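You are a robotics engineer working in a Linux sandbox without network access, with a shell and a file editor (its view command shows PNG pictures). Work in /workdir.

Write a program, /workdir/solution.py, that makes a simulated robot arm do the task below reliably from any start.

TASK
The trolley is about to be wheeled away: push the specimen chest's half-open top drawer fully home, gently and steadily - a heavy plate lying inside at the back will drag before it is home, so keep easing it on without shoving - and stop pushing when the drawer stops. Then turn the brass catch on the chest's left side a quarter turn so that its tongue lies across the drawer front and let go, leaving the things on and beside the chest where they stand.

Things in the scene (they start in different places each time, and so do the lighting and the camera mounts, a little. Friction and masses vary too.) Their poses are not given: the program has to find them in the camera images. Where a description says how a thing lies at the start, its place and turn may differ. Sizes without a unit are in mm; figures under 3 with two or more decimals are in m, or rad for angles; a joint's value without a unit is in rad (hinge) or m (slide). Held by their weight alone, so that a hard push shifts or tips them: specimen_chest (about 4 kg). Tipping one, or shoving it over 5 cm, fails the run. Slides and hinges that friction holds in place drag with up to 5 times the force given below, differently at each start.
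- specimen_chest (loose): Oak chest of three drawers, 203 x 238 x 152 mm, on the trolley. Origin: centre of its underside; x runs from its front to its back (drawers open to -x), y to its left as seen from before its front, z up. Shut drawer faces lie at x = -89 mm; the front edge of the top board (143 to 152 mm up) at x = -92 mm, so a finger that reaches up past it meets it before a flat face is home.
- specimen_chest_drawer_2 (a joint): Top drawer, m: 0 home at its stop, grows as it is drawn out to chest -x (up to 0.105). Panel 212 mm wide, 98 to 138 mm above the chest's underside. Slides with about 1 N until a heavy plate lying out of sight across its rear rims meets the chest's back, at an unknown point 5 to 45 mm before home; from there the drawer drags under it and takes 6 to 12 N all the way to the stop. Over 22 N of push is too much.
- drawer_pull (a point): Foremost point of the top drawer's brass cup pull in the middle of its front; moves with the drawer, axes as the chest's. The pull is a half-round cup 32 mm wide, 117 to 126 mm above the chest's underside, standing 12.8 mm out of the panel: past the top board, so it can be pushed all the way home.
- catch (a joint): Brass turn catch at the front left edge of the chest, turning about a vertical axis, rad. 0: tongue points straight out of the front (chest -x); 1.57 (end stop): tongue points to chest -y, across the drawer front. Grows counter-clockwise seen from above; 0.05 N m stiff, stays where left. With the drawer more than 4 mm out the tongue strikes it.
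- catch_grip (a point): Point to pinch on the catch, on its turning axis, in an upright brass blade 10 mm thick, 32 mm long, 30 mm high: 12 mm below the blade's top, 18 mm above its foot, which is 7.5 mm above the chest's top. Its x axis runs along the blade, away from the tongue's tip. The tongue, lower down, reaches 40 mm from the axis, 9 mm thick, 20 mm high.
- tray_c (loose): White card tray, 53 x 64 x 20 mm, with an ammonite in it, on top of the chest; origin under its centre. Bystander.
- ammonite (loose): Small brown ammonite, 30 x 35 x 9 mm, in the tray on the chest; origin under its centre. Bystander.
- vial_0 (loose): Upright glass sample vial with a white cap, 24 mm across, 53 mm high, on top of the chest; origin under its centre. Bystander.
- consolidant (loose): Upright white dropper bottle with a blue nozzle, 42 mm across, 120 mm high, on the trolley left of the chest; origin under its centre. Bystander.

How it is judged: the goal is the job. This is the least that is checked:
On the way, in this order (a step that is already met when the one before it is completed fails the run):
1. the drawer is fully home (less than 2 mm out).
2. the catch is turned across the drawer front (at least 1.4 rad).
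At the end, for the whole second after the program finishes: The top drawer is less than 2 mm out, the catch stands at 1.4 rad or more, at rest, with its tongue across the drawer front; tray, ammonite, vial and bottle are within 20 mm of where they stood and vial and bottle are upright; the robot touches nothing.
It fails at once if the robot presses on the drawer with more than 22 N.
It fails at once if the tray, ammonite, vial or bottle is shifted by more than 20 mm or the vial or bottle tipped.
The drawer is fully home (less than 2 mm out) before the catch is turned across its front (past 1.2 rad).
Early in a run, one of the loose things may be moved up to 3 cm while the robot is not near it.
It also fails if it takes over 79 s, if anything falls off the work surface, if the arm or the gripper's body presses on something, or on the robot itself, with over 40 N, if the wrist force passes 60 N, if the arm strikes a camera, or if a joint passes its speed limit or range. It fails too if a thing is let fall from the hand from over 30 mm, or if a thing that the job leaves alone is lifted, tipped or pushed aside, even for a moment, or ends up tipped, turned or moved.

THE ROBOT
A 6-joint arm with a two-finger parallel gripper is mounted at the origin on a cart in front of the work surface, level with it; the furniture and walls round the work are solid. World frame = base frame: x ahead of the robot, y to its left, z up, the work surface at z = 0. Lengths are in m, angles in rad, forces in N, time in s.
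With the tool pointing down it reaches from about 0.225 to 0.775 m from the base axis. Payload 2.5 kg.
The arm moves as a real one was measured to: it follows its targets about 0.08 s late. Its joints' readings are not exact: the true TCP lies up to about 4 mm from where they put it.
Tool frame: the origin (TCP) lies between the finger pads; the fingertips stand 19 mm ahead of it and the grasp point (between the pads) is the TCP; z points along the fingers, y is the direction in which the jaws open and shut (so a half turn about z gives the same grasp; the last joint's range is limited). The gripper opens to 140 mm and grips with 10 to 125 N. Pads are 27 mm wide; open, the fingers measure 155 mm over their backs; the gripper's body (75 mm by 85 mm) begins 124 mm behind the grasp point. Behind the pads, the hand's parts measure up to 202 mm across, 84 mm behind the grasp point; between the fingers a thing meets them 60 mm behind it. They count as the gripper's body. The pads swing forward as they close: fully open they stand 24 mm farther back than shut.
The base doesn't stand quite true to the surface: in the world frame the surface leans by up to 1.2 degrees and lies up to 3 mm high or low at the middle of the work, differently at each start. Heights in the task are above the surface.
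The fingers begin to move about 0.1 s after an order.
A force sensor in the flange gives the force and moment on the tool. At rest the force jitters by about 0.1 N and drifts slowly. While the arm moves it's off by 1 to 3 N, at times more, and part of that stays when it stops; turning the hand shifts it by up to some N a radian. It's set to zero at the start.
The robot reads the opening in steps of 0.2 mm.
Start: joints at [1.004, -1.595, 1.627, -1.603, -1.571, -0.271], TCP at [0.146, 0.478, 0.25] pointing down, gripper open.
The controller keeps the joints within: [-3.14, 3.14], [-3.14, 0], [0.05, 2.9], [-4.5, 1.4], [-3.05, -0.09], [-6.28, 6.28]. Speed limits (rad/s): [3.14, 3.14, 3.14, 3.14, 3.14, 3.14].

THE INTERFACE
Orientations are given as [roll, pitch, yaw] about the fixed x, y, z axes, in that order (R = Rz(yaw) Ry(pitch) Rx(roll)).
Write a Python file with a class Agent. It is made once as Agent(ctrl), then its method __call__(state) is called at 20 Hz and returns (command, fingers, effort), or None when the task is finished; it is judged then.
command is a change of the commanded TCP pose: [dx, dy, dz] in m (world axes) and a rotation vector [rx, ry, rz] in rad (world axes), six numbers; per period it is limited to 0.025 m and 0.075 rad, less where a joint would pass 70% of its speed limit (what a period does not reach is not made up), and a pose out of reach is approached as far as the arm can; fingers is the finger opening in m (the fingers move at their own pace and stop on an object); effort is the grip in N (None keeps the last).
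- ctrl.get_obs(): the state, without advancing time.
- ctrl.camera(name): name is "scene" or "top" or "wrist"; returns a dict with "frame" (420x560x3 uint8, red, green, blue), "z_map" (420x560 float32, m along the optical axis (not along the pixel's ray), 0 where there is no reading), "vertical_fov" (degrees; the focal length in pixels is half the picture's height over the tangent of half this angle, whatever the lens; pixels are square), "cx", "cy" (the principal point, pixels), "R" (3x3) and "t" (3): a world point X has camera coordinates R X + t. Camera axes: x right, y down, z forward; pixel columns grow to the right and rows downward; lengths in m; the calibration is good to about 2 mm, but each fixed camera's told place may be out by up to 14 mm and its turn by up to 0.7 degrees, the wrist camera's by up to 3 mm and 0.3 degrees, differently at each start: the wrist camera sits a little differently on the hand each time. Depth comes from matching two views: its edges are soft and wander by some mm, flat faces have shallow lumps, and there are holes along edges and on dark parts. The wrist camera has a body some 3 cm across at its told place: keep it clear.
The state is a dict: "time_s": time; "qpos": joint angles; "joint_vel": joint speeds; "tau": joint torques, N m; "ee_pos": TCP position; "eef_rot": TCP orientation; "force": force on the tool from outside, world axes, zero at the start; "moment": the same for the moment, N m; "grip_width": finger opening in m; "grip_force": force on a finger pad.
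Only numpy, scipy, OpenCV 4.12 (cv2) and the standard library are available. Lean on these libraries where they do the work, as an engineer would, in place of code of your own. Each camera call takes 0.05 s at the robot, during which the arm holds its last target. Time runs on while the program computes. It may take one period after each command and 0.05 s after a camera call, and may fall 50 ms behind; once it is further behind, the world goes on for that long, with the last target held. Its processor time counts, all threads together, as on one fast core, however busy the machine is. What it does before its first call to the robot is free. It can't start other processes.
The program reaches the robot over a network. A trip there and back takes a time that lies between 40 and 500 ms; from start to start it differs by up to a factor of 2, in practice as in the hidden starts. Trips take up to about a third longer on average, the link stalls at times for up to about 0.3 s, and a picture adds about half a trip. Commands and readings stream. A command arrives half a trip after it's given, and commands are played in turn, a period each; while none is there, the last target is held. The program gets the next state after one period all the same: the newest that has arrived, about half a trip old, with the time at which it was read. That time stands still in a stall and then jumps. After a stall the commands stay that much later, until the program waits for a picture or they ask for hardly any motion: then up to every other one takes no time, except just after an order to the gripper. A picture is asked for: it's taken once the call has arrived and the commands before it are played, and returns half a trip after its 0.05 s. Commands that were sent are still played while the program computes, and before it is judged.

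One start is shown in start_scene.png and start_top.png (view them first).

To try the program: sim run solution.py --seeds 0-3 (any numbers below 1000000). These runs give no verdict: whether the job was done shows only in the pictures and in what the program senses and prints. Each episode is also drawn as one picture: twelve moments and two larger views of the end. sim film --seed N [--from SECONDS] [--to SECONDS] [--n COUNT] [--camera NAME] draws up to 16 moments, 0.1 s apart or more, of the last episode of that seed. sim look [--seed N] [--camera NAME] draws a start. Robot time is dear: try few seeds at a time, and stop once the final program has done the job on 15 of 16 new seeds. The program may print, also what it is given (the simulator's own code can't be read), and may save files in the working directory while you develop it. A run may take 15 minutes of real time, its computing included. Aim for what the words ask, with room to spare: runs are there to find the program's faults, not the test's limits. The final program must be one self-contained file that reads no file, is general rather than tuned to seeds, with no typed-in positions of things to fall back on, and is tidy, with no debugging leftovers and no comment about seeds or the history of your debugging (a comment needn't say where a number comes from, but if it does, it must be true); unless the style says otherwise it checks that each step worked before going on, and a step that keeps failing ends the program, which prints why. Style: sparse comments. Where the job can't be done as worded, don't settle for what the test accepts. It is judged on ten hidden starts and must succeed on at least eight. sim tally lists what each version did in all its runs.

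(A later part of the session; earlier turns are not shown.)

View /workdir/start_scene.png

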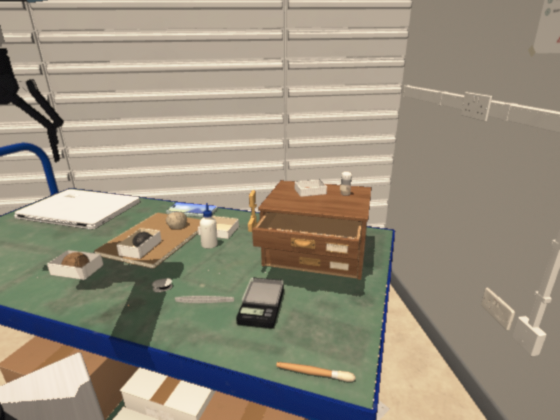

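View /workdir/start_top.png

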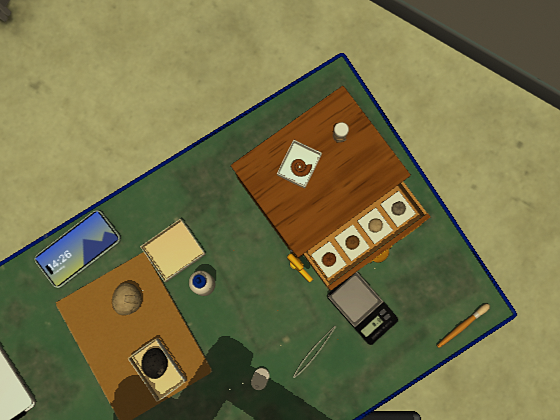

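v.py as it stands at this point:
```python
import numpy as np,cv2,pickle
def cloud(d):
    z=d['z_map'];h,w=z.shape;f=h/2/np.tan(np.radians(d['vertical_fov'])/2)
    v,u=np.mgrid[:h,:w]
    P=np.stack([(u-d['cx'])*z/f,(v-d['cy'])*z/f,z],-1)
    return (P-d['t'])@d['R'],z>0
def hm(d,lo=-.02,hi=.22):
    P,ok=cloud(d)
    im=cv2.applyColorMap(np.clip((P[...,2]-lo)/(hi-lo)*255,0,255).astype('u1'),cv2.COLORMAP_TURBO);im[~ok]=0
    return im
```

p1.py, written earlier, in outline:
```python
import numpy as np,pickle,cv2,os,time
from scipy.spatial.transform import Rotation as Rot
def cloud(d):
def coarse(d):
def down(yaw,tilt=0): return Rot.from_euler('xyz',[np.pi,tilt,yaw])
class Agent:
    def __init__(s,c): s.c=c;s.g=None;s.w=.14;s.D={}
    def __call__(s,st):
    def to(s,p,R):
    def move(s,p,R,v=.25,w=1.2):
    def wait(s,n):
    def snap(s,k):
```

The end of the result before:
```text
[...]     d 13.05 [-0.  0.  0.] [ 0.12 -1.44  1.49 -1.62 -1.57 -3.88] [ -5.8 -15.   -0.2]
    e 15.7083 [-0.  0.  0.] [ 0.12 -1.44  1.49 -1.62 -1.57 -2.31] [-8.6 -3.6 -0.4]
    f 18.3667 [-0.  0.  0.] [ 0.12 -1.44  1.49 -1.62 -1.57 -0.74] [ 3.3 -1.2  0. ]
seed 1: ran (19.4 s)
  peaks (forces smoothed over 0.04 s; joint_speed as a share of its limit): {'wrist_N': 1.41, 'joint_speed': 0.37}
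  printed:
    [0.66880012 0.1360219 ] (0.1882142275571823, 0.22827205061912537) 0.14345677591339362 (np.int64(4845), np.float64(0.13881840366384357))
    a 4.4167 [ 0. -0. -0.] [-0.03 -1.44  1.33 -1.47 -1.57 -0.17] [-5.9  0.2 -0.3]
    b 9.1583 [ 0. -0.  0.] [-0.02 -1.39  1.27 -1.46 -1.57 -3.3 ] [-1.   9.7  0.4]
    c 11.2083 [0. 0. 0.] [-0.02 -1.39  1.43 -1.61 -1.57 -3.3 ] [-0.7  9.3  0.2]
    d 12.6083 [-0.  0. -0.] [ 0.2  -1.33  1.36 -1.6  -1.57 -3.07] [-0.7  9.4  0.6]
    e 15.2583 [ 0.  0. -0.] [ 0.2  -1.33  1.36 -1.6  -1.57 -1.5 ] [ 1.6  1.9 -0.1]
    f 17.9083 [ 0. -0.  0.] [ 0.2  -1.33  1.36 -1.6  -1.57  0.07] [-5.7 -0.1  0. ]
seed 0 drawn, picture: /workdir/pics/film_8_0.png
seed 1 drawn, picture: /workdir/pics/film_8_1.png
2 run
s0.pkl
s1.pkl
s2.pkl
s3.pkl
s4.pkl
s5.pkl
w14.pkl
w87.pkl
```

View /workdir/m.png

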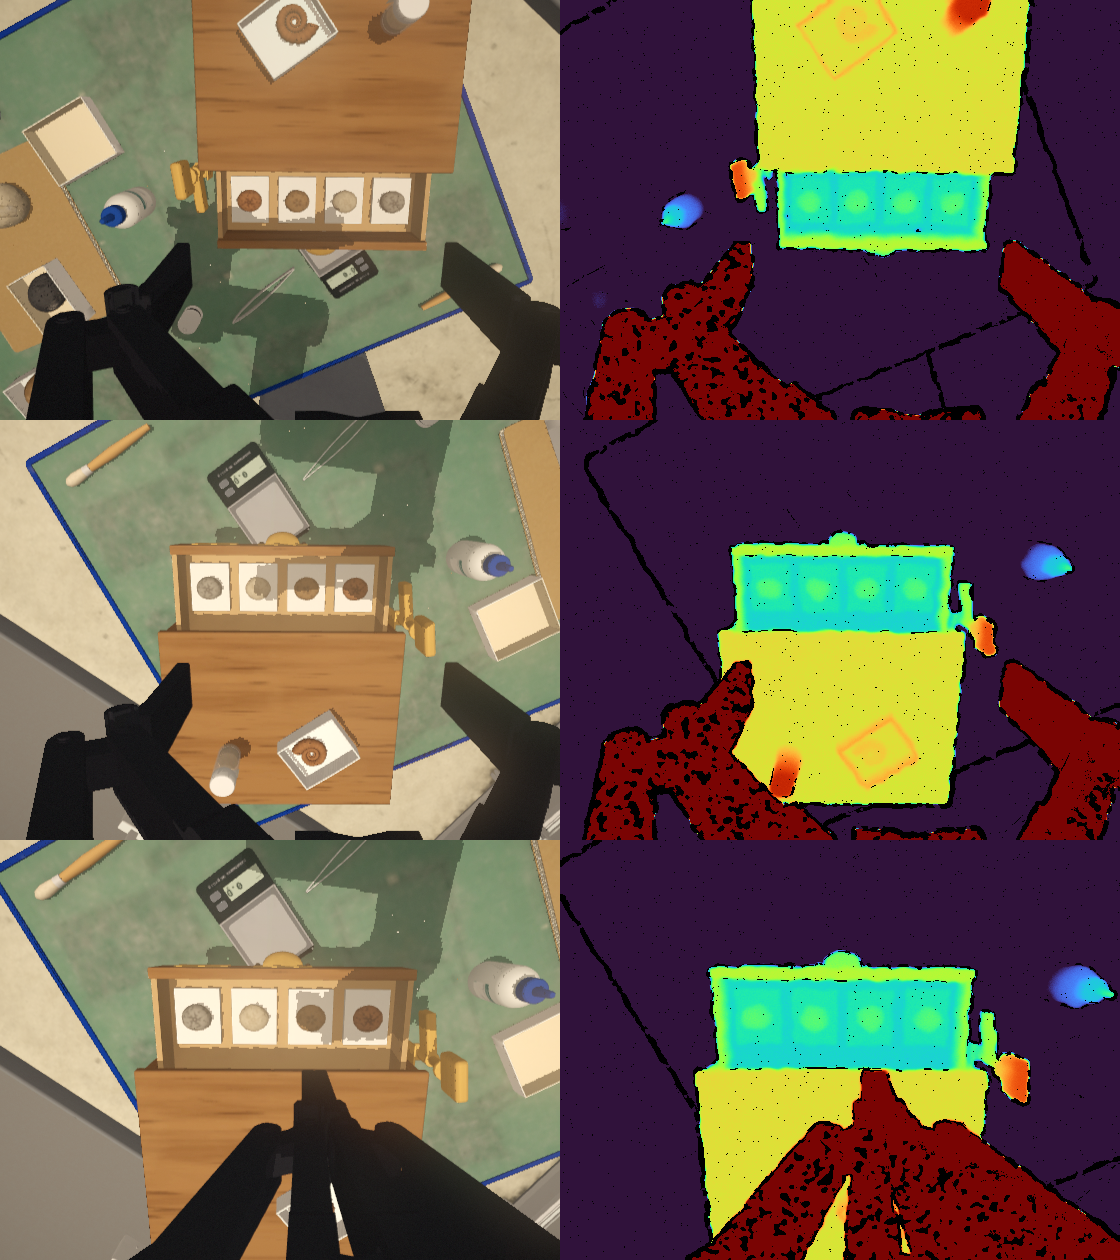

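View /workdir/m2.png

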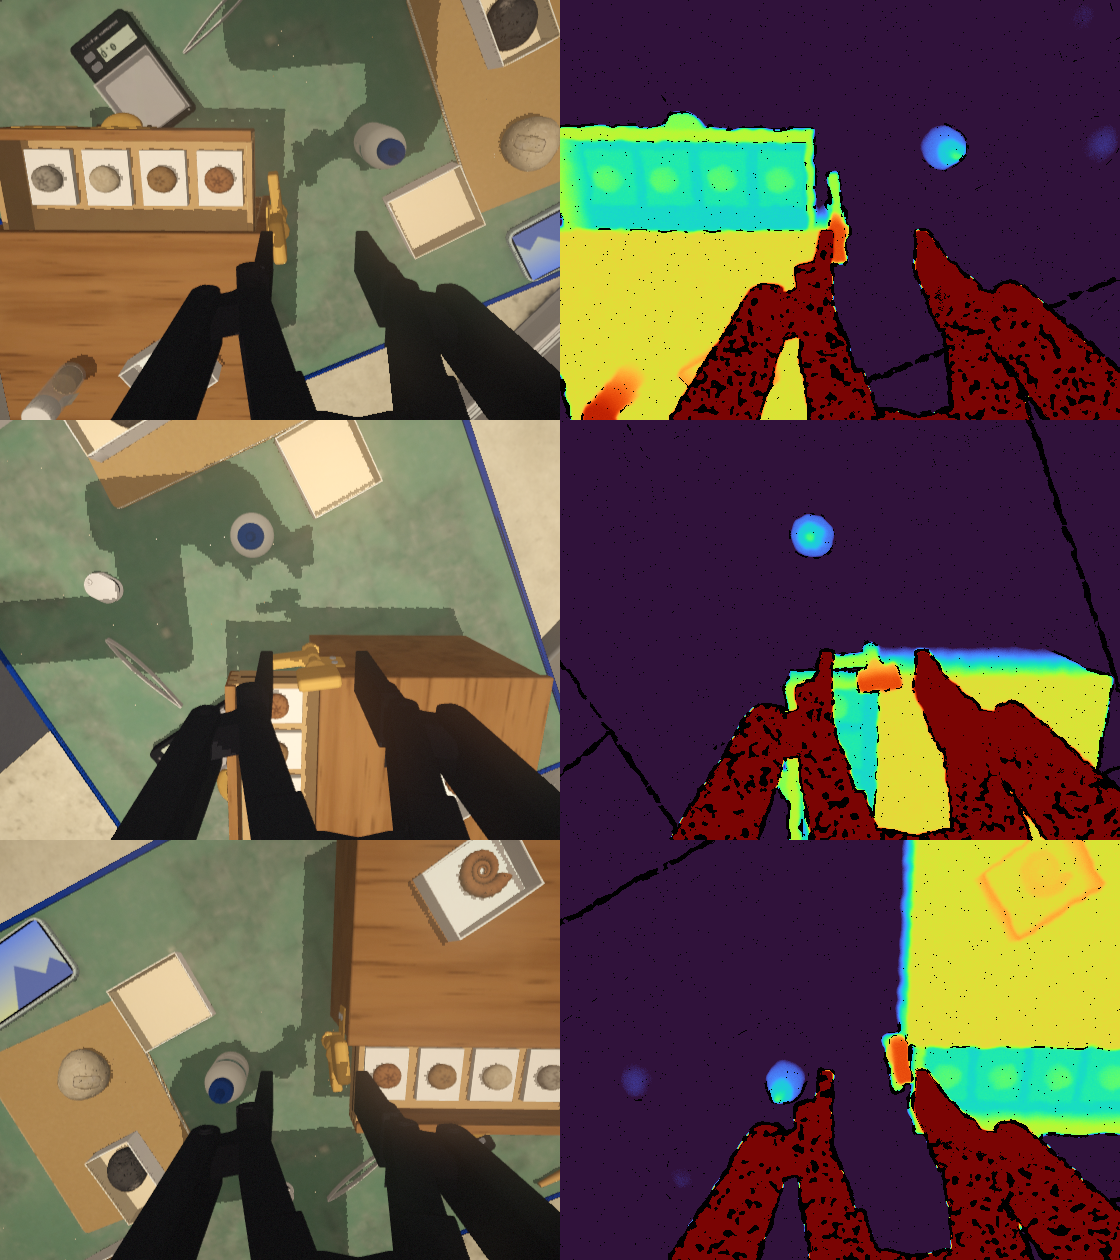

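```bash
cd /workdir; cat > an.py <<'E'
from v import *
import glob
np.set_printoptions(precision=1,suppress=True)
ims=[]
for f in sorted(glob.glob('d/w*')):
  D=pickle.load(open(f,'rb'));c,y=D['c'];print(f);row=[]
  Rc=np.array([[np.cos(y),-np.sin(y),0],[np.sin(y),np.cos(y),0],[0,0,1]])
  for k in 'abcdef':
    P,ok=cloud(D[k]);Q=(P-np.r_[c,0])@Rc*1000
    m=ok&(abs(Q[...,0])<85)&(abs(Q[...,1])<105)&(abs(Q[...,2]-152)<12)
    q=Q[m];A=np.c_[q[:,:2],np.ones(len(q))];w=np.ones(len(q),bool)
    for t in(4,2,1.5): co=np.linalg.lstsq(A[w],q[w,2],rcond=None)[0];r=q[:,2]-A@co;w=abs(r)<t
    H=Q[...,2]-(Q[...,0]*co[0]+Q[...,1]*co[1]+co[2])
    b=ok&(H>32)&(H<43)&(abs(Q[...,0]+95)<35)&(abs(Q[...,1]-130)<25)
    rr=cv2.minAreaRect(Q[b][:,:2].astype('f4'))
    print(k,np.degrees(co[:2]),co[2:],r[w].std().round(2),'blade',Q[b].mean(0),np.percentile(H[b],[50,90]),np.array(rr[0]),np.array(rr[1]),round(rr[2],1))
    im=np.zeros((300,300,3),'u1');im2=im.copy()
    s=ok&(H<48)&(H>-60);q=Q[s];h=H[s];o=np.argsort(h);q=q[o];h=h[o];col=D[k]['frame'][s][o][:,::-1]
    u=((170-q[:,1])*3).astype(int);v=((-55-q[:,0])*3).astype(int);g=(u>=0)&(u<299)&(v>=0)&(v<299)
    cc=cv2.applyColorMap(((h+60)/108*255).astype('u1')[:,None],cv2.COLORMAP_TURBO)[:,0]
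    for a in(0,1):
      for bb in(0,1): im[v[g]+a,u[g]+bb]=cc[g];im2[v[g]+a,u[g]+bb]=col[g]
    row.append(np.vstack([im,im2]))
  ims.append(np.hstack(row))
cv2.imwrite('m.png',np.vstack(ims))
D=pickle.load(open('d/w14.pkl','rb'))
cv2.imwrite('m2.png',np.hstack([cv2.resize(D[k]['frame'][a:a+110,b:b+110,::-1],None,fx=5,fy=5,interpolation=cv2.INTER_NEAREST) for k,a,b in(('c',160,380),('d',165,220),('e',190,250))]))
E
python3 an.py
```

View /workdir/m.png

View /workdir/m2.png

```text
Traceback (most recent call last):
  File "/workdir/an.py", line 6, in <module>
    D=pickle.load(open(f,'rb'));c,y=D['c'];print(f);row=[]
                                ^^^
ValueError: too many values to unpack (expected 2)
```

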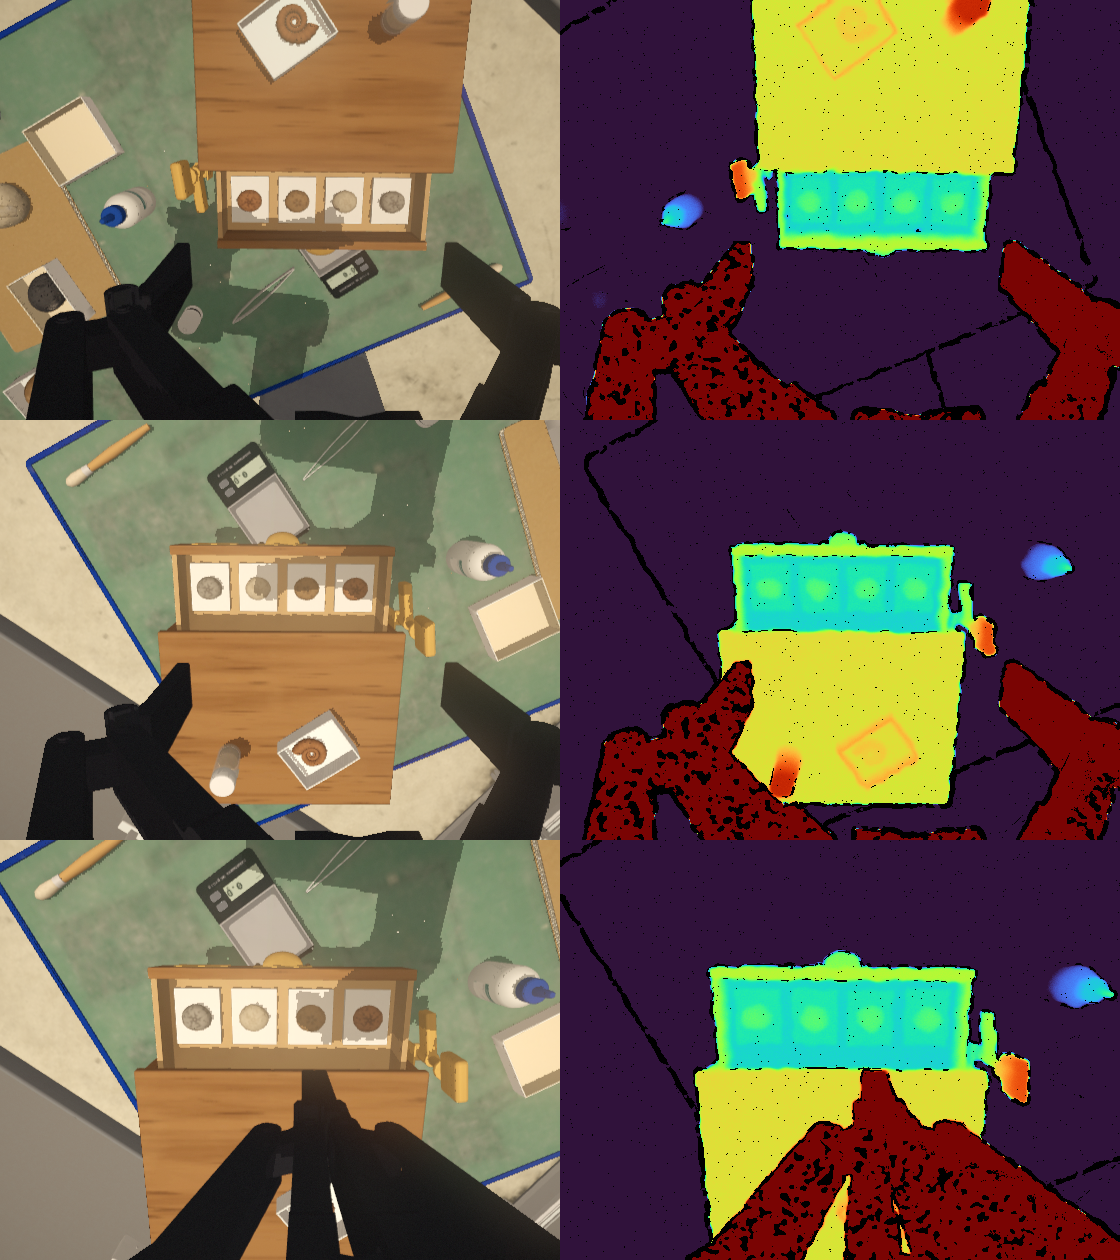

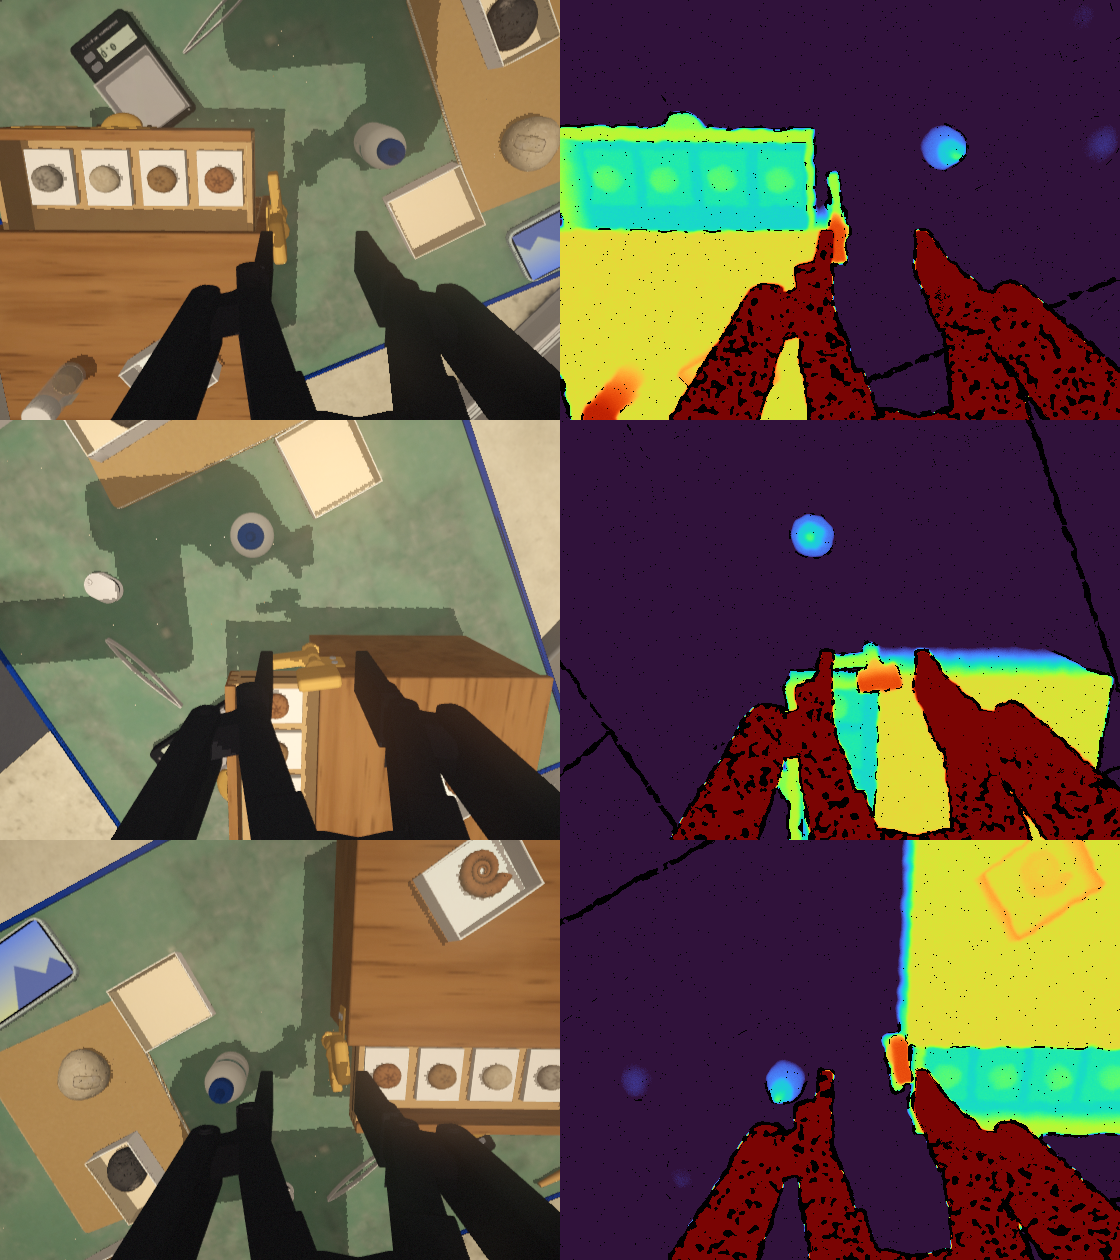

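```bash
cd /workdir; sed -i "s/c,y=D\['c'\]/c,y=coarse(D['top'])/; s/^import glob/import glob\nfrom p1 import coarse/" an.py; python3 an.py
```

View /workdir/m.png

View /workdir/m2.png

```text
[0.7 0.1] (0.1882142275571823, 0.22827205061912537) 0.14345677591339362 (np.int64(4845), np.float64(0.13881840366384357))
d/w14.pkl
a [-1.1 -0.2] [150.2] 0.71 blade [-93.1 108.5 187.7] [36.6 38.2] [-94.1 109.3] [28.5  8.5] 5.9
b [-0.9 -0.3] [150.8] 0.68 blade [-87.6 106.7 187.3] [36.1 37.4] [-91.2 107.6] [24.4  5.3] 0.3
c [-1.  -0.3] [150.7] 0.63 blade [-91.2 106.9 188.1] [37. 38.] [-91.6 107.6] [29.9  6.2] 2.8
d [-0.9 -0.3] [151.9] 0.63 blade [-93.  107.1 189. ] [36.8 37.7] [-92.2 107.5] [ 4.3 28.8] 89.7
e [-1.1 -0.4] [151.7] 0.64 blade [-94.  108.6 188.9] [36.7 37.9] [-88.6 108.7] [42.1 11. ] 14.3
f [-0.9 -0.4] [151.5] 0.69 blade [-91.3 110.8 189.1] [37.2 38.5] [-93.2 110.1] [30.6  9.6] 6.5
[0.7 0.2] (0.20254644751548767, 0.24307893216609955) 0.15916119148454816 (np.int64(3937), np.float64(0.8676082151934859))
d/w87.pkl
a [0.1 0.6] [155.3] 0.71 blade [-112.6  130.   192.2] [35.9 37.4] [-113.3  130.6] [28.8  9.9] 7.8
b [0.2 0.2] [155.8] 0.67 blade [-112.   129.7  191.3] [35.8 37.3] [-111.5  130.9] [29.2  8.5] 10.7
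c [0.2 0.1] [155.5] 0.63 blade [-112.8  129.6  191.2] [36.4 37.8] [-111.7  131.3] [29.9 10. ] 10.9
d [0.3 0.1] [156.2] 0.63 blade [-112.1  130.1  192.2] [36.6 37.8] [-95.  119.2] [24.5 64.4] 54.1
e [-0.1  0.2] [155.4] 0.64 blade [-110.8  131.9  192.4] [36.8 38.1] [-95.4 126.2] [22.5 67.3] 71.9
f [0.1 0.6] [154.9] 0.68 blade [-110.6  132.6  192.3] [36.8 37.9] [-112.5  132.5] [30.7  7.1] 14.4
```

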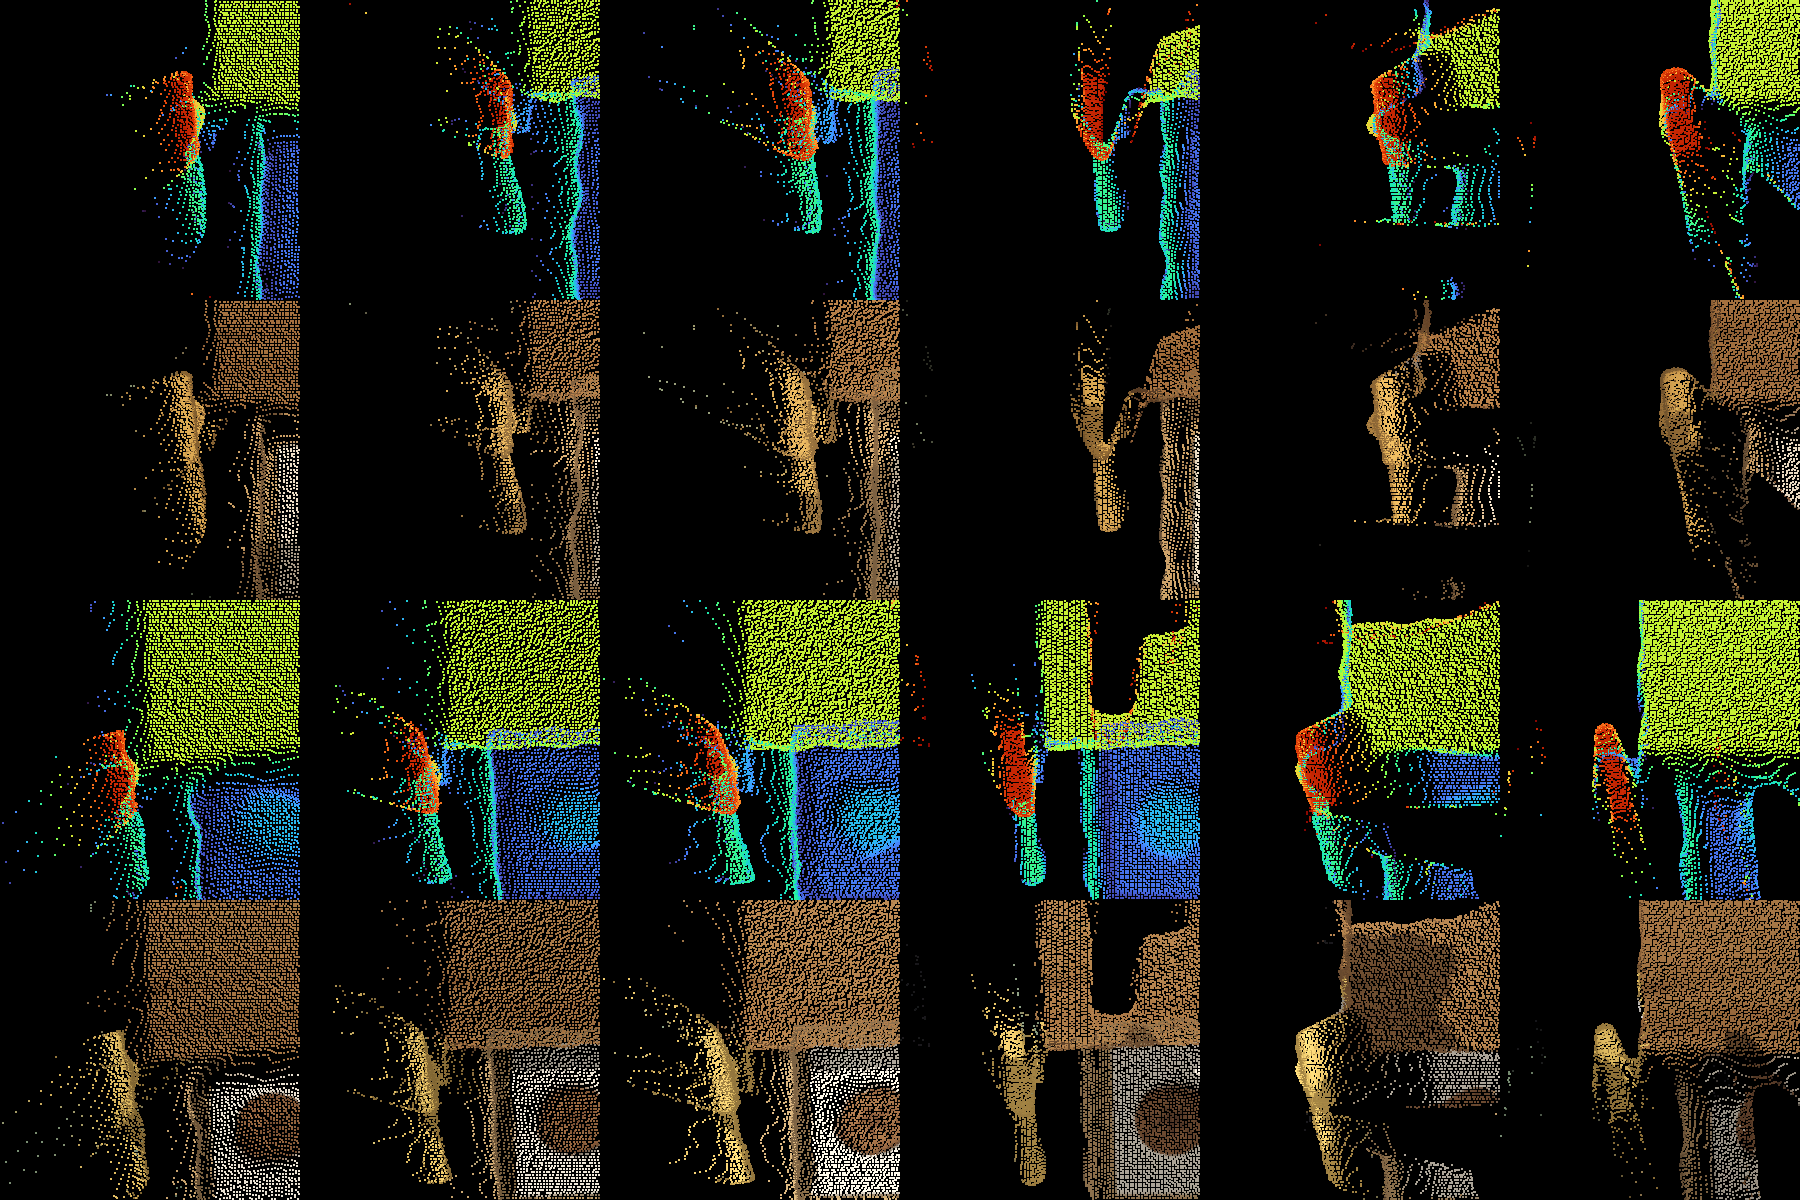

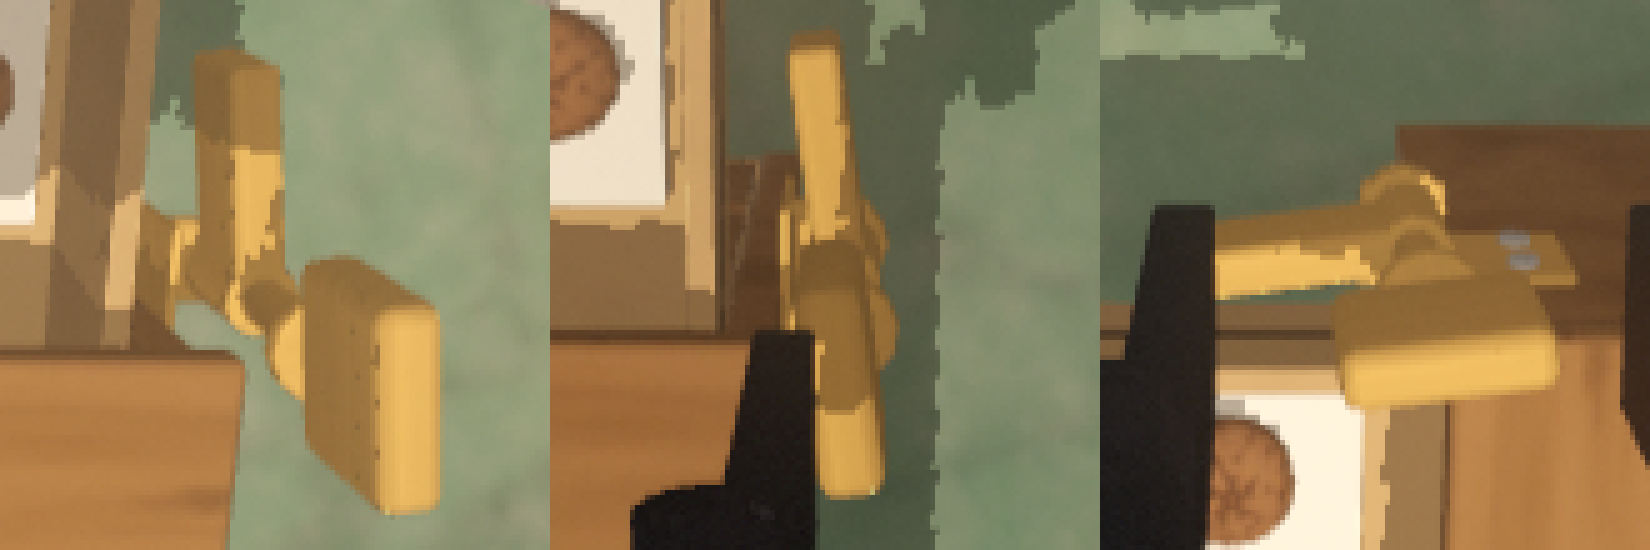

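```bash
cd /workdir; cat > an2.py <<'E'
from v import *
from scipy.spatial.transform import Rotation as Rot
np.set_printoptions(precision=1,suppress=True)
for f in ('d/w14.pkl','d/w87.pkl'):
  D=pickle.load(open(f,'rb'))
  for k in 'acd':
    d=D[k];st=d['st'];P,ok=cloud(d);R=Rot.from_euler('xyz',st['eef_rot']).as_matrix()
    T=((P-st['ee_pos'])@R*1000);m=ok&(T[...,2]<30)&(d['frame'].max(-1)<60);T=T[m]
    print(k,st['grip_width'],'cam',(-d['R'].T@d['t']-st['ee_pos'])@R*1000,np.percentile(T[:,2],[99,99.9]))
    if k=='c':
      for z in range(20,-100,-8):
        s=T[(abs(T[:,2]-z)<4)]
        if len(s)>5:print('  ',z,np.percentile(s[:,0],[50,95]),np.percentile(s[:,1],[2,98]))
E
python3 an2.py
cat > solution.py <<'E'
"""Push the specimen chest's top drawer home, then turn its catch across the drawer front."""
import cv2
import numpy as np
from scipy.optimize import least_squares
from scipy.spatial.transform import Rotation

DT = 0.05

# Chest geometry. The working frame has the chest's axes and its origin in the
# middle of the top board's upper front edge.
CHEST_HEIGHT = 0.152
HALF_WIDTH = 0.119
FACE_X = 0.003
PULL_DEPTH = 0.0128
PULL_Z = 0.1215 - CHEST_HEIGHT
BLADE_TOP = 0.0375
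CATCH_STOP = np.pi / 2

PAD_HALF_WIDTH = 0.0135
CAMERA_IN_TOOL = np.array([0.08, -0.02])
OPEN = 0.14
CATCH_OPENING = 0.04
GRIP = 30.0

PUSH_SPEED = 0.012
CREEP_SPEED = 0.002
STOP_FORCES = (15.0, 17.0, 18.0)
HOME_TOLERANCE = 0.0015
CATCH_DONE = 1.47


class Failure(Exception):
    pass


def wrap(angle):
    return (angle + np.pi) % (2 * np.pi) - np.pi


def heading(yaw):
    return np.array([np.cos(yaw), np.sin(yaw)])


class Frame:
    def __init__(self, origin, yaw, normal=(0.0, 0.0, 1.0)):
        z = np.asarray(normal) / np.linalg.norm(normal)
        x = np.r_[heading(yaw), -heading(yaw) @ z[:2] / z[2]]
        x /= np.linalg.norm(x)
        self.origin, self.yaw = np.asarray(origin), yaw
        self.axes = np.column_stack([x, np.cross(z, x), z])

    def world(self, *point):
        return self.origin + self.axes @ point

    def local(self, points):
        return (points - self.origin) @ self.axes

    def hand(self, turn, tilt=0.0):
        """Tool orientation: pointing down, its x axis `turn` from the chest's."""
        return Rotation.from_matrix(self.axes) * Rotation.from_euler("xyz", [np.pi, tilt, turn])


class View:
    def __init__(self, shot):
        depth = shot["z_map"]
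        rows, cols = np.indices(depth.shape, dtype=np.float32)
        focal = depth.shape[0] / 2 / np.tan(np.radians(shot["vertical_fov"]) / 2)
        rays = np.dstack([(cols - shot["cx"]) / focal, (rows - shot["cy"]) / focal, np.ones_like(depth)])
        self.rays = (rays.reshape(-1, 3) @ shot["R"]).reshape(rays.shape)
        self.eye = -shot["R"].T @ shot["t"]
        self.points = self.eye + self.rays * depth[..., None]
        self.valid = depth > 0

    def local(self, frame):
        """Images of x, y and z in the frame, NaN where there is no reading."""
        points = frame.local(self.points.reshape(-1, 3)).reshape(self.points.shape)
        points[~self.valid] = np.nan
        return np.moveaxis(points, -1, 0)

    def on_plane(self, frame, mask, height):
        """Where the masked pixels' rays meet the frame's plane z = height."""
        eye, rays = frame.local(self.eye), self.rays[mask] @ frame.axes
        return eye[:2] + rays[:, :2] * ((height - eye[2]) / rays[:, 2:])


def largest_blob(mask, opening, least, what):
    mask = cv2.morphologyEx(mask.astype(np.uint8), cv2.MORPH_CLOSE, np.ones((3, 3)))
    mask = cv2.morphologyEx(mask, cv2.MORPH_OPEN, np.ones((opening, opening)))
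    count, labels, stats, _ = cv2.connectedComponentsWithStats(mask)
    areas = stats[1:, cv2.CC_STAT_AREA]
    if count < 2 or areas.max() < least:
        raise Failure(f"cannot see the {what}")
    return labels == 1 + areas.argmax()


def fit_linear(inputs, values, what):
    """Outlier-rejecting fit of values = inputs @ c[:-1] + c[-1]."""
    if len(values) < 40:
        raise Failure(f"cannot see the {what}")
    design = np.column_stack([inputs, np.ones(len(values))])
    error = np.abs(values - np.median(values))
    for _ in range(5):
        keep = error <= 3 * np.median(error)
        coef = np.linalg.lstsq(design[keep], values[keep], rcond=None)[0]
        error = np.abs(values - design @ coef)
    return coef


def find_chest(view):
    """Rough frame from above: the top board's outline, with the open drawer marking the front."""
    z = np.where(view.valid, view.points[..., 2], -1.0)
    raised = largest_blob((z > 0.07) & (z < 0.22), 11, 5000, "chest")
    top = np.percentile(z[raised], 60)
    board = largest_blob(raised & (z > top - 0.012), 11, 4000, "chest's top") & view.valid
    outline = view.on_plane(Frame(np.zeros(3), 0.0), board, top)
    centre, _, angle = cv2.minAreaRect(outline.astype(np.float32))
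    drawer = view.points[raised & (z > 0.07) & (z < top - 0.015)][:, :2] - centre
    yaws = np.radians(angle) + np.arange(4) * np.pi / 2
    yaw = wrap(max(yaws, key=lambda a: np.sum(drawer @ heading(a) < -0.11)))
    front = np.percentile((outline - centre) @ heading(yaw), 0.5)
    return Frame(np.r_[centre + front * heading(yaw), CHEST_HEIGHT], yaw)


def refine_chest(view, rough):
    """Frame from the top board's plane and its front and side edges."""
    x, y, z = view.local(rough)
    near = (x > -0.03) & (x < 0.22) & (np.abs(y) < 0.17) & (np.abs(z) < 0.014)
    near[::2] = near[:, ::2] = False
    sx, sy, height = fit_linear(np.c_[x[near], y[near]], z[near], "top board")
    level = Frame(rough.world(0, 0, height), rough.yaw, rough.axes @ [-sx, -sy, 1])

    z = view.local(level)[2]
    board = largest_blob(np.abs(z) < 0.005, 7, 8000, "top board")
    rim = board & (cv2.erode(board.astype(np.uint8), np.ones((3, 3))) == 0)
    hidden = (z > 0.05).astype(np.uint8)
    rim &= cv2.dilate(hidden, np.ones((13, 13))) == 0
    edge = view.on_plane(level, rim, 0.0)

    def offsets(pose):
        shifted = edge - pose[:2]
        return shifted @ heading(pose[2]), shifted @ heading(pose[2] + np.pi / 2)

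    def misfit(pose):
        along, across = offsets(pose)
        return np.minimum(np.abs(along), np.abs(np.abs(across) - pose[3]))

    pose = np.r_[np.percentile(edge[:, 0], 10), np.mean(np.percentile(edge[:, 1], [3, 97])), 0.0, HALF_WIDTH]
    for scale in (0.005, 0.0015):
        pose = least_squares(misfit, pose, loss="cauchy", f_scale=scale, x_scale=[1, 1, 10, 1], max_nfev=20).x
    if abs(pose[3] - HALF_WIDTH) > 0.005 or np.sum(np.abs(offsets(pose)[0]) < 0.003) < 100:
        raise Failure("the top board's outline does not fit the chest")
    return Frame(level.world(pose[0], pose[1], 0), level.yaw + pose[2], level.axes[:, 2])


def drawer_front(view, chest):
    """x of the open drawer's panel, from its upper edge on both sides of the pull."""
    x, y, z = view.local(chest)
    rim = (x > -0.125) & (x < 0.01) & (np.abs(z + 0.016) < 0.008)
    strips = [x[rim & (np.abs(y - at) < 0.005)] for at in (-0.09, -0.07, -0.05, -0.03, 0.03, 0.05, 0.07, 0.09)]
    fronts = [np.percentile(strip, 5) for strip in strips if len(strip) > 10]
    if len(fronts) < 4:
        raise Failure("cannot see the drawer's front")
    return np.median(fronts)


def drawer_gap(view, chest):
    """How far the top drawer's face stands out of the faces of the shut drawers below it."""
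    x, y, z = view.local(chest)
    face = (x > -0.06) & (x < 0.02) & (np.abs(y) > 0.025) & (np.abs(y) < 0.095)
    upper = face & (z < -0.022) & (z > -0.044)
    lower = face & (z < -0.070) & (z > -0.135)
    slope, below = fit_linear(y[lower], x[lower], "lower drawers")
    if upper.sum() < 200:
        raise Failure("cannot see the top drawer's face")
    return below - np.median(x[upper] - slope * y[upper])


def find_catch(view, chest):
    """The middle of the blade's top (world) and the catch's angle."""
    x, y, z = view.local(chest)
    corner = np.hypot(x, y - HALF_WIDTH) < 0.045
    blade = largest_blob(corner & (np.abs(z - BLADE_TOP) < 0.010), 3, 120, "catch's blade")
    top = view.on_plane(chest, blade, BLADE_TOP)
    centre = top.mean(axis=0)
    spread, axes = np.linalg.eigh(np.cov(top.T))
    if not 0.022 < np.sqrt(12 * spread[1]) < 0.042:
        raise Failure("the catch's blade is not its proper size")
    angle = (np.arctan2(axes[1, 1], axes[0, 1]) + np.pi / 4) % np.pi - np.pi / 4
    return chest.world(*centre, BLADE_TOP), angle


class Agent:
    def __init__(self, ctrl):
        self.ctrl = ctrl
        self.state = ctrl.get_obs()
        self.pos = np.array(self.state["ee_pos"])
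        self.rot = Rotation.from_euler("xyz", self.state["eef_rot"])
        self.fingers = OPEN
        self.fresh = True
        self.chest = None
        self.steps = self.run()

    def __call__(self, state):
        self.fresh = state["time_s"] > self.state["time_s"]
        self.state = state
        try:
            command = next(self.steps, None)
        except Failure as failure:
            print(f"Stopped: {failure}")
            return None
        return None if command is None else (command, self.fingers, GRIP)

    # Motion

    def step(self, pos, rot=None):
        rot = self.rot if rot is None else rot
        command = np.r_[pos - self.pos, (rot * self.rot.inv()).as_rotvec()]
        self.pos, self.rot = np.array(pos), rot
        return command

    def hold(self, periods):
        """Stand still; returns the mean force and moment."""
        samples = []
        while len(samples) < periods:
            yield np.zeros(6)
            if self.fresh:
                samples.append(self.wrench())
        return np.mean(samples, axis=0)

    def wrench(self):
        return np.r_[self.state["force"], self.state["moment"]]

    def settle(self):
        for _ in range(60):
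            yield from self.hold(1)
            turn = Rotation.from_euler("xyz", self.state["eef_rot"]) * self.rot.inv()
            there = np.linalg.norm(self.state["ee_pos"] - self.pos) < 0.001 and turn.magnitude() < 0.004
            if there and np.abs(self.state["joint_vel"]).max() < 0.015:
                return
        raise Failure("the arm did not reach its target")

    def move(self, pos, rot=None, speed=0.25, guard=None):
        """Smooth straight move; with `guard`, fails on meeting more than that force."""
        start, base, zero = self.pos, self.rot, self.wrench()
        turn = np.zeros(3) if rot is None else (rot * base.inv()).as_rotvec()
        time = max(np.linalg.norm(pos - start) / speed, np.linalg.norm(turn) / 1.3, 0.25) * np.pi / 2
        for share in (1 - np.cos(np.linspace(0, np.pi, int(time / DT) + 2)[1:])) / 2:
            while guard and not self.fresh:
                yield np.zeros(6)
            if guard and np.linalg.norm((self.wrench() - zero)[:3]) > guard:
                yield from self.move(start)
                raise Failure("the hand met something on its way")
            yield self.step(start + share * (pos - start), Rotation.from_rotvec(share * turn) * base)

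    def set_fingers(self, opening):
        self.fingers = opening
        yield from self.hold(5)
        for _ in range(40):
            before = self.state["grip_width"]
            yield from self.hold(2)
            if abs(self.state["grip_width"] - before) < 0.0003:
                break
        return self.state["grip_width"]

    def look(self, measure):
        """Measure from a wrist picture, taking a new one if it fails."""
        for tries_left in (2, 1, 0):
            yield from self.settle()
            try:
                return measure(View(self.ctrl.camera("wrist")))
            except Failure:
                if not tries_left:
                    raise

    # The job

    def run(self):
        self.chest = find_chest(View(self.ctrl.camera("top")))
        yield from self.approach()
        front = yield from self.survey()
        yield from self.close_drawer(front)
        yield from self.lock_catch()
        print("Done: the drawer is home and the catch is across it.")

    def approach(self):
        # The hand turns the long way round if need be, to keep the last joint mid-range.
        goal = self.chest.world(-0.01, 0, 0.14)
        yaw = self.state["eef_rot"][2]
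        halfway = Rotation.from_euler("xyz", [np.pi, 0, (yaw + self.chest.yaw + np.pi) / 2])
        yield from self.move((self.pos + goal) / 2 + [0, 0, 0.04], halfway, speed=0.3)
        yield from self.move(goal, self.chest.hand(np.pi), speed=0.3)

    def survey(self):
        """Refine the chest's frame from close by; returns the drawer panel's x."""
        def measure(view):
            chest = refine_chest(view, self.chest)
            return chest, drawer_front(view, chest)

        self.chest, front = yield from self.look(measure)
        yield from self.move(self.chest.world(-0.01, 0, 0.11), self.chest.hand(np.pi))
        self.chest, front = yield from self.look(measure)
        return front

    def close_drawer(self, front):
        for stop_force in STOP_FORCES:
            yield from self.push(front, stop_force)
            self.fingers = OPEN
            yield from self.move(self.chest.world(-0.07, 0, 0.02), self.chest.hand(np.pi, 0.5))
            gap = yield from self.look(lambda view: drawer_gap(view, self.chest))
            print(f"drawer seen {gap * 1000:.1f} mm out")
            if gap < HOME_TOLERANCE:
                return
            front = FACE_X - gap
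        raise Failure("the drawer does not go home")

    def push(self, front, stop_force):
        """Ease the drawer in with the side of the shut fingers on its pull."""
        chest = self.chest
        reach = PULL_DEPTH + PAD_HALF_WIDTH
        x, home, z = front - reach - 0.016, FACE_X - reach, PULL_Z + 0.006
        self.fingers = 0.0
        yield from self.move(chest.world(x, 0, 0.04), chest.hand(np.pi))
        if (yield from self.set_fingers(0.0)) > 0.003:
            raise Failure("the fingers did not shut")
        yield from self.move(chest.world(x, 0, z), speed=0.08, guard=8.0)
        yield from self.settle()
        zero = (yield from self.hold(5))[:3]

        force = speed = 0.0
        while force < stop_force and x < home + 0.008:
            if not self.fresh:
                yield np.zeros(6)
                continue
            force = (zero - self.state["force"]) @ chest.axes[:, 0]
            by_distance = np.interp(home - x, [0.005, 0.015], [CREEP_SPEED, PUSH_SPEED])
            by_force = np.interp(stop_force - force, [1.0, 6.0], [CREEP_SPEED / 2, PUSH_SPEED])
            speed = min(by_distance, by_force, speed + 0.002)
            x += speed * DT
            yield self.step(chest.world(x, 0, z))
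        print(f"push ended at {force:.1f} N, {(x - home) * 1000:+.1f} mm from the expected stop")
        yield from self.move(chest.world(x - 0.02, 0, z), speed=0.06)
        yield from self.move(chest.world(x - 0.04, 0, 0.02))

    def view_catch(self, point, turn):
        """Measure the catch with the camera straight above it."""
        hand = self.chest.hand(turn)
        yield from self.move(point + hand.apply([*-CAMERA_IN_TOOL, -0.045]), hand)
        return (yield from self.look(lambda view: find_catch(view, self.chest)))

    def lock_catch(self):
        chest = self.chest
        yield from self.move(chest.world(-0.04, 0.02, 0.10), chest.hand(np.pi))
        self.fingers = CATCH_OPENING
        # Two views half a turn apart cancel the error in the camera's mounting.
        first, angle1 = yield from self.view_catch(chest.world(0, HALF_WIDTH, BLADE_TOP + 0.01), np.pi)
        yield from self.move(first + [0, 0, 0.05], chest.hand(CATCH_STOP))
        yield from self.settle()
        bias = yield from self.hold(4)
        second, angle2 = yield from self.view_catch(first, 0.0)
        top, angle = (first + second) / 2, (angle1 + angle2) / 2
        print("catch", chest.local(first), chest.local(second), angle1, angle2)
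        for _ in range(3):
            yield from self.turn_catch(top, angle, bias)
            _, angle = yield from self.view_catch(top, CATCH_STOP)
            print(f"catch seen at {angle:.2f} rad", chest.local(_))
            if angle > CATCH_DONE:
                return
        raise Failure("the catch does not turn across the drawer")

    def turn_catch(self, top, angle, end_bias):
        chest = self.chest
        up = chest.axes[:, 2]
        yield from self.move(top + 0.035 * up, chest.hand(angle))
        yield from self.move(top - 0.007 * up, speed=0.06, guard=8.0)
        yield from self.settle()
        zero = yield from self.hold(5)
        width = yield from self.set_fingers(0.0)
        print("width", width)
        yield from self.hold(10)
        for turn in np.linspace(angle, CATCH_STOP + 0.03, 80):
            yield self.step(self.pos, chest.hand(turn))
        yield from self.hold(10)
        yield from self.set_fingers(CATCH_OPENING)
        yield from self.hold(5)
        yield from self.move(self.pos + 0.05 * up, speed=0.1)
E
cat > dbg.py <<'E'

import pickle as _pk
_A=Agent
class _C:
    def __init__(s,c,a): s.c=c;s.a=a
    def get_obs(s): return s.c.get_obs()
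    def camera(s,n):
        d=s.c.camera(n); s.a.shots.append((n,d,s.a.state,None if s.a.chest is None else (s.a.chest.origin,s.a.chest.yaw,s.a.chest.axes[:,2]))); return d
class Agent(_A):
    def __init__(s,c):
        s.shots=[];s.log=[];_A.__init__(s,_C(c,s))
    def __call__(s,st):
        r=_A.__call__(s,st)
        g=s.steps;n=[]
        while g is not None and hasattr(g,'gi_code'): n.append(g.gi_code.co_name);g=g.gi_yieldfrom
        s.log.append((st,s.pos.copy(),s.rot.as_matrix(),'/'.join(n[1:])))
        if r is None:
            s.shots.append(('scene',s.ctrl.c.camera('scene'),st,None))
            ch=s.chest;name='/workdir/d/r%d_%d.pkl'%(round(ch.yaw*100),round(ch.origin[0]*100));print(name)
            _pk.dump(dict(log=s.log,shots=s.shots,chest=(ch.origin,ch.yaw,ch.axes[:,2])),open(name,'wb'))
        return r
E
cat > t.py <<'E'
import pickle,glob,time,numpy as np
from solution import *
np.set_printoptions(precision=4,suppress=True)
for f in sorted(glob.glob('d/s*'))+sorted(glob.glob('d/w*')):
    D=pickle.load(open(f,'rb'));t=time.time();c=find_chest(View(D['top']));print(f,c.origin,c.yaw,time.time()-t)
    if 'a' in D:
        for k in 'abc':
          try:
            t=time.time();v=View(D[k]);r=refine_chest(v,c);p,a=find_catch(v,r);print(k,r.origin,r.yaw,drawer_front(v,r),r.local(p),a,time.time()-t)
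          except Failure as e:print(e)
E
python3 t.py
```

```text
a 0.14007 cam [  81.3  -20.2 -204.8] [-9.6 15.3]
c 0.0 cam [  81.3  -20.2 -204.9] [-27.1  -5.5]
   12 [-5.  -0.1] [-9.6 73.1]
   4 [-1.8  6.1] [-14.5  77.4]
   -4 [3. 6.] [-13.5 105.2]
   -12 [ 7.1 12.4] [-23.6  12.3]
   -20 [12.  12.7] [-15.  44.]
   -28 [12.1 12.9] [-21.4  23.7]
   -36 [11.9 14.4] [-26.7  47.9]
   -44 [11.4 16.9] [-23.7  37.3]
   -52 [11.7 18. ] [-24.1  31.2]
   -60 [10.  12.1] [-31.8  28.6]
   -68 [ 7.4 11.7] [-33.6  29.3]
   -76 [10.8 11.8] [-37.3  32.9]
   -84 [10.6 11.8] [-40.1  34.6]
   -92 [10.3 11.9] [-42.   37.4]
d 0.04991 cam [  81.3  -20.2 -204.8] [ 2.9 21.5]
a 0.14007 cam [  81.3  -20.2 -204.8] [-11.6  15.5]
c 0.0 cam [  81.3  -20.2 -204.8] [-6.4 19. ]
   20 [ 9.4 10.7] [-6.3 10.6]
   12 [11.3 12.3] [-6.7  9.3]
   4 [11.4 12.6] [-7.2 17.2]
   -4 [11.5 13. ] [-11.7  15.2]
   -12 [11.7 12.8] [-12.8  15. ]
   -20 [11.8 12.4] [-9.2 17.8]
   -28 [11.8 12.4] [-23.9  25.9]
   -36 [11.1 13.1] [-33.6  30.7]
   -44 [10.7 15.2] [-32.1  33.1]
   -52 [11.2 17.8] [-28.8  31.5]
   -60 [10.1 12.1] [-28.8  31.7]
   -68 [ 7.  11.8] [-30.2  33.2]
   -76 [10.7 11.9] [-33.3  35.6]
   -84 [10.5 11.7] [-35.9  37.2]
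   -92 [10.3 11.6] [-38.8  40.8]
d 0.04991 cam [  81.3  -20.2 -204.8] [ 0.3 22.7]
d/s0.pkl [0.5762 0.1243 0.152 ] 0.13215681412501157 0.01711893081665039
d/s1.pkl [0.616  0.1025 0.152 ] 0.7294438838933655 0.011190176010131836
d/s2.pkl [0.6354 0.1599 0.152 ] 0.9524510680431755 0.01243138313293457
d/s3.pkl [0.6277 0.1235 0.152 ] 0.8790840426467463 0.010366439819335938
d/s4.pkl [0.5797 0.1482 0.152 ] 0.22220239351314497 0.011428594589233398
d/s5.pkl [0.6037 0.14   0.152 ] 0.07971456166371382 0.009730815887451172
d/w14.pkl [0.5762 0.1243 0.152 ] 0.13215681412501157 0.012965679168701172
a [0.5826 0.1061 0.152 ] 0.12917899253770315 -0.08203886323555887 [-0.005   0.1251  0.0375] 0.08300835876943591 0.035646677017211914
the top board's outline does not fit the chest
the top board's outline does not fit the chest
d/w87.pkl [0.6277 0.1235 0.152 ] 0.8790840426467463 0.007375001907348633
a [0.6194 0.1178 0.1551] 0.9025665507122025 -0.06927374110896575 [-0.0046  0.1243  0.0375] 0.08876228718029244 0.02673172950744629
the top board's outline does not fit the chest
c [0.6198 0.1189 0.1551] 0.9020307333865814 -0.06686727970242648 [-0.0076  0.1228  0.0375] 0.2759958926073738 0.02614736557006836
```

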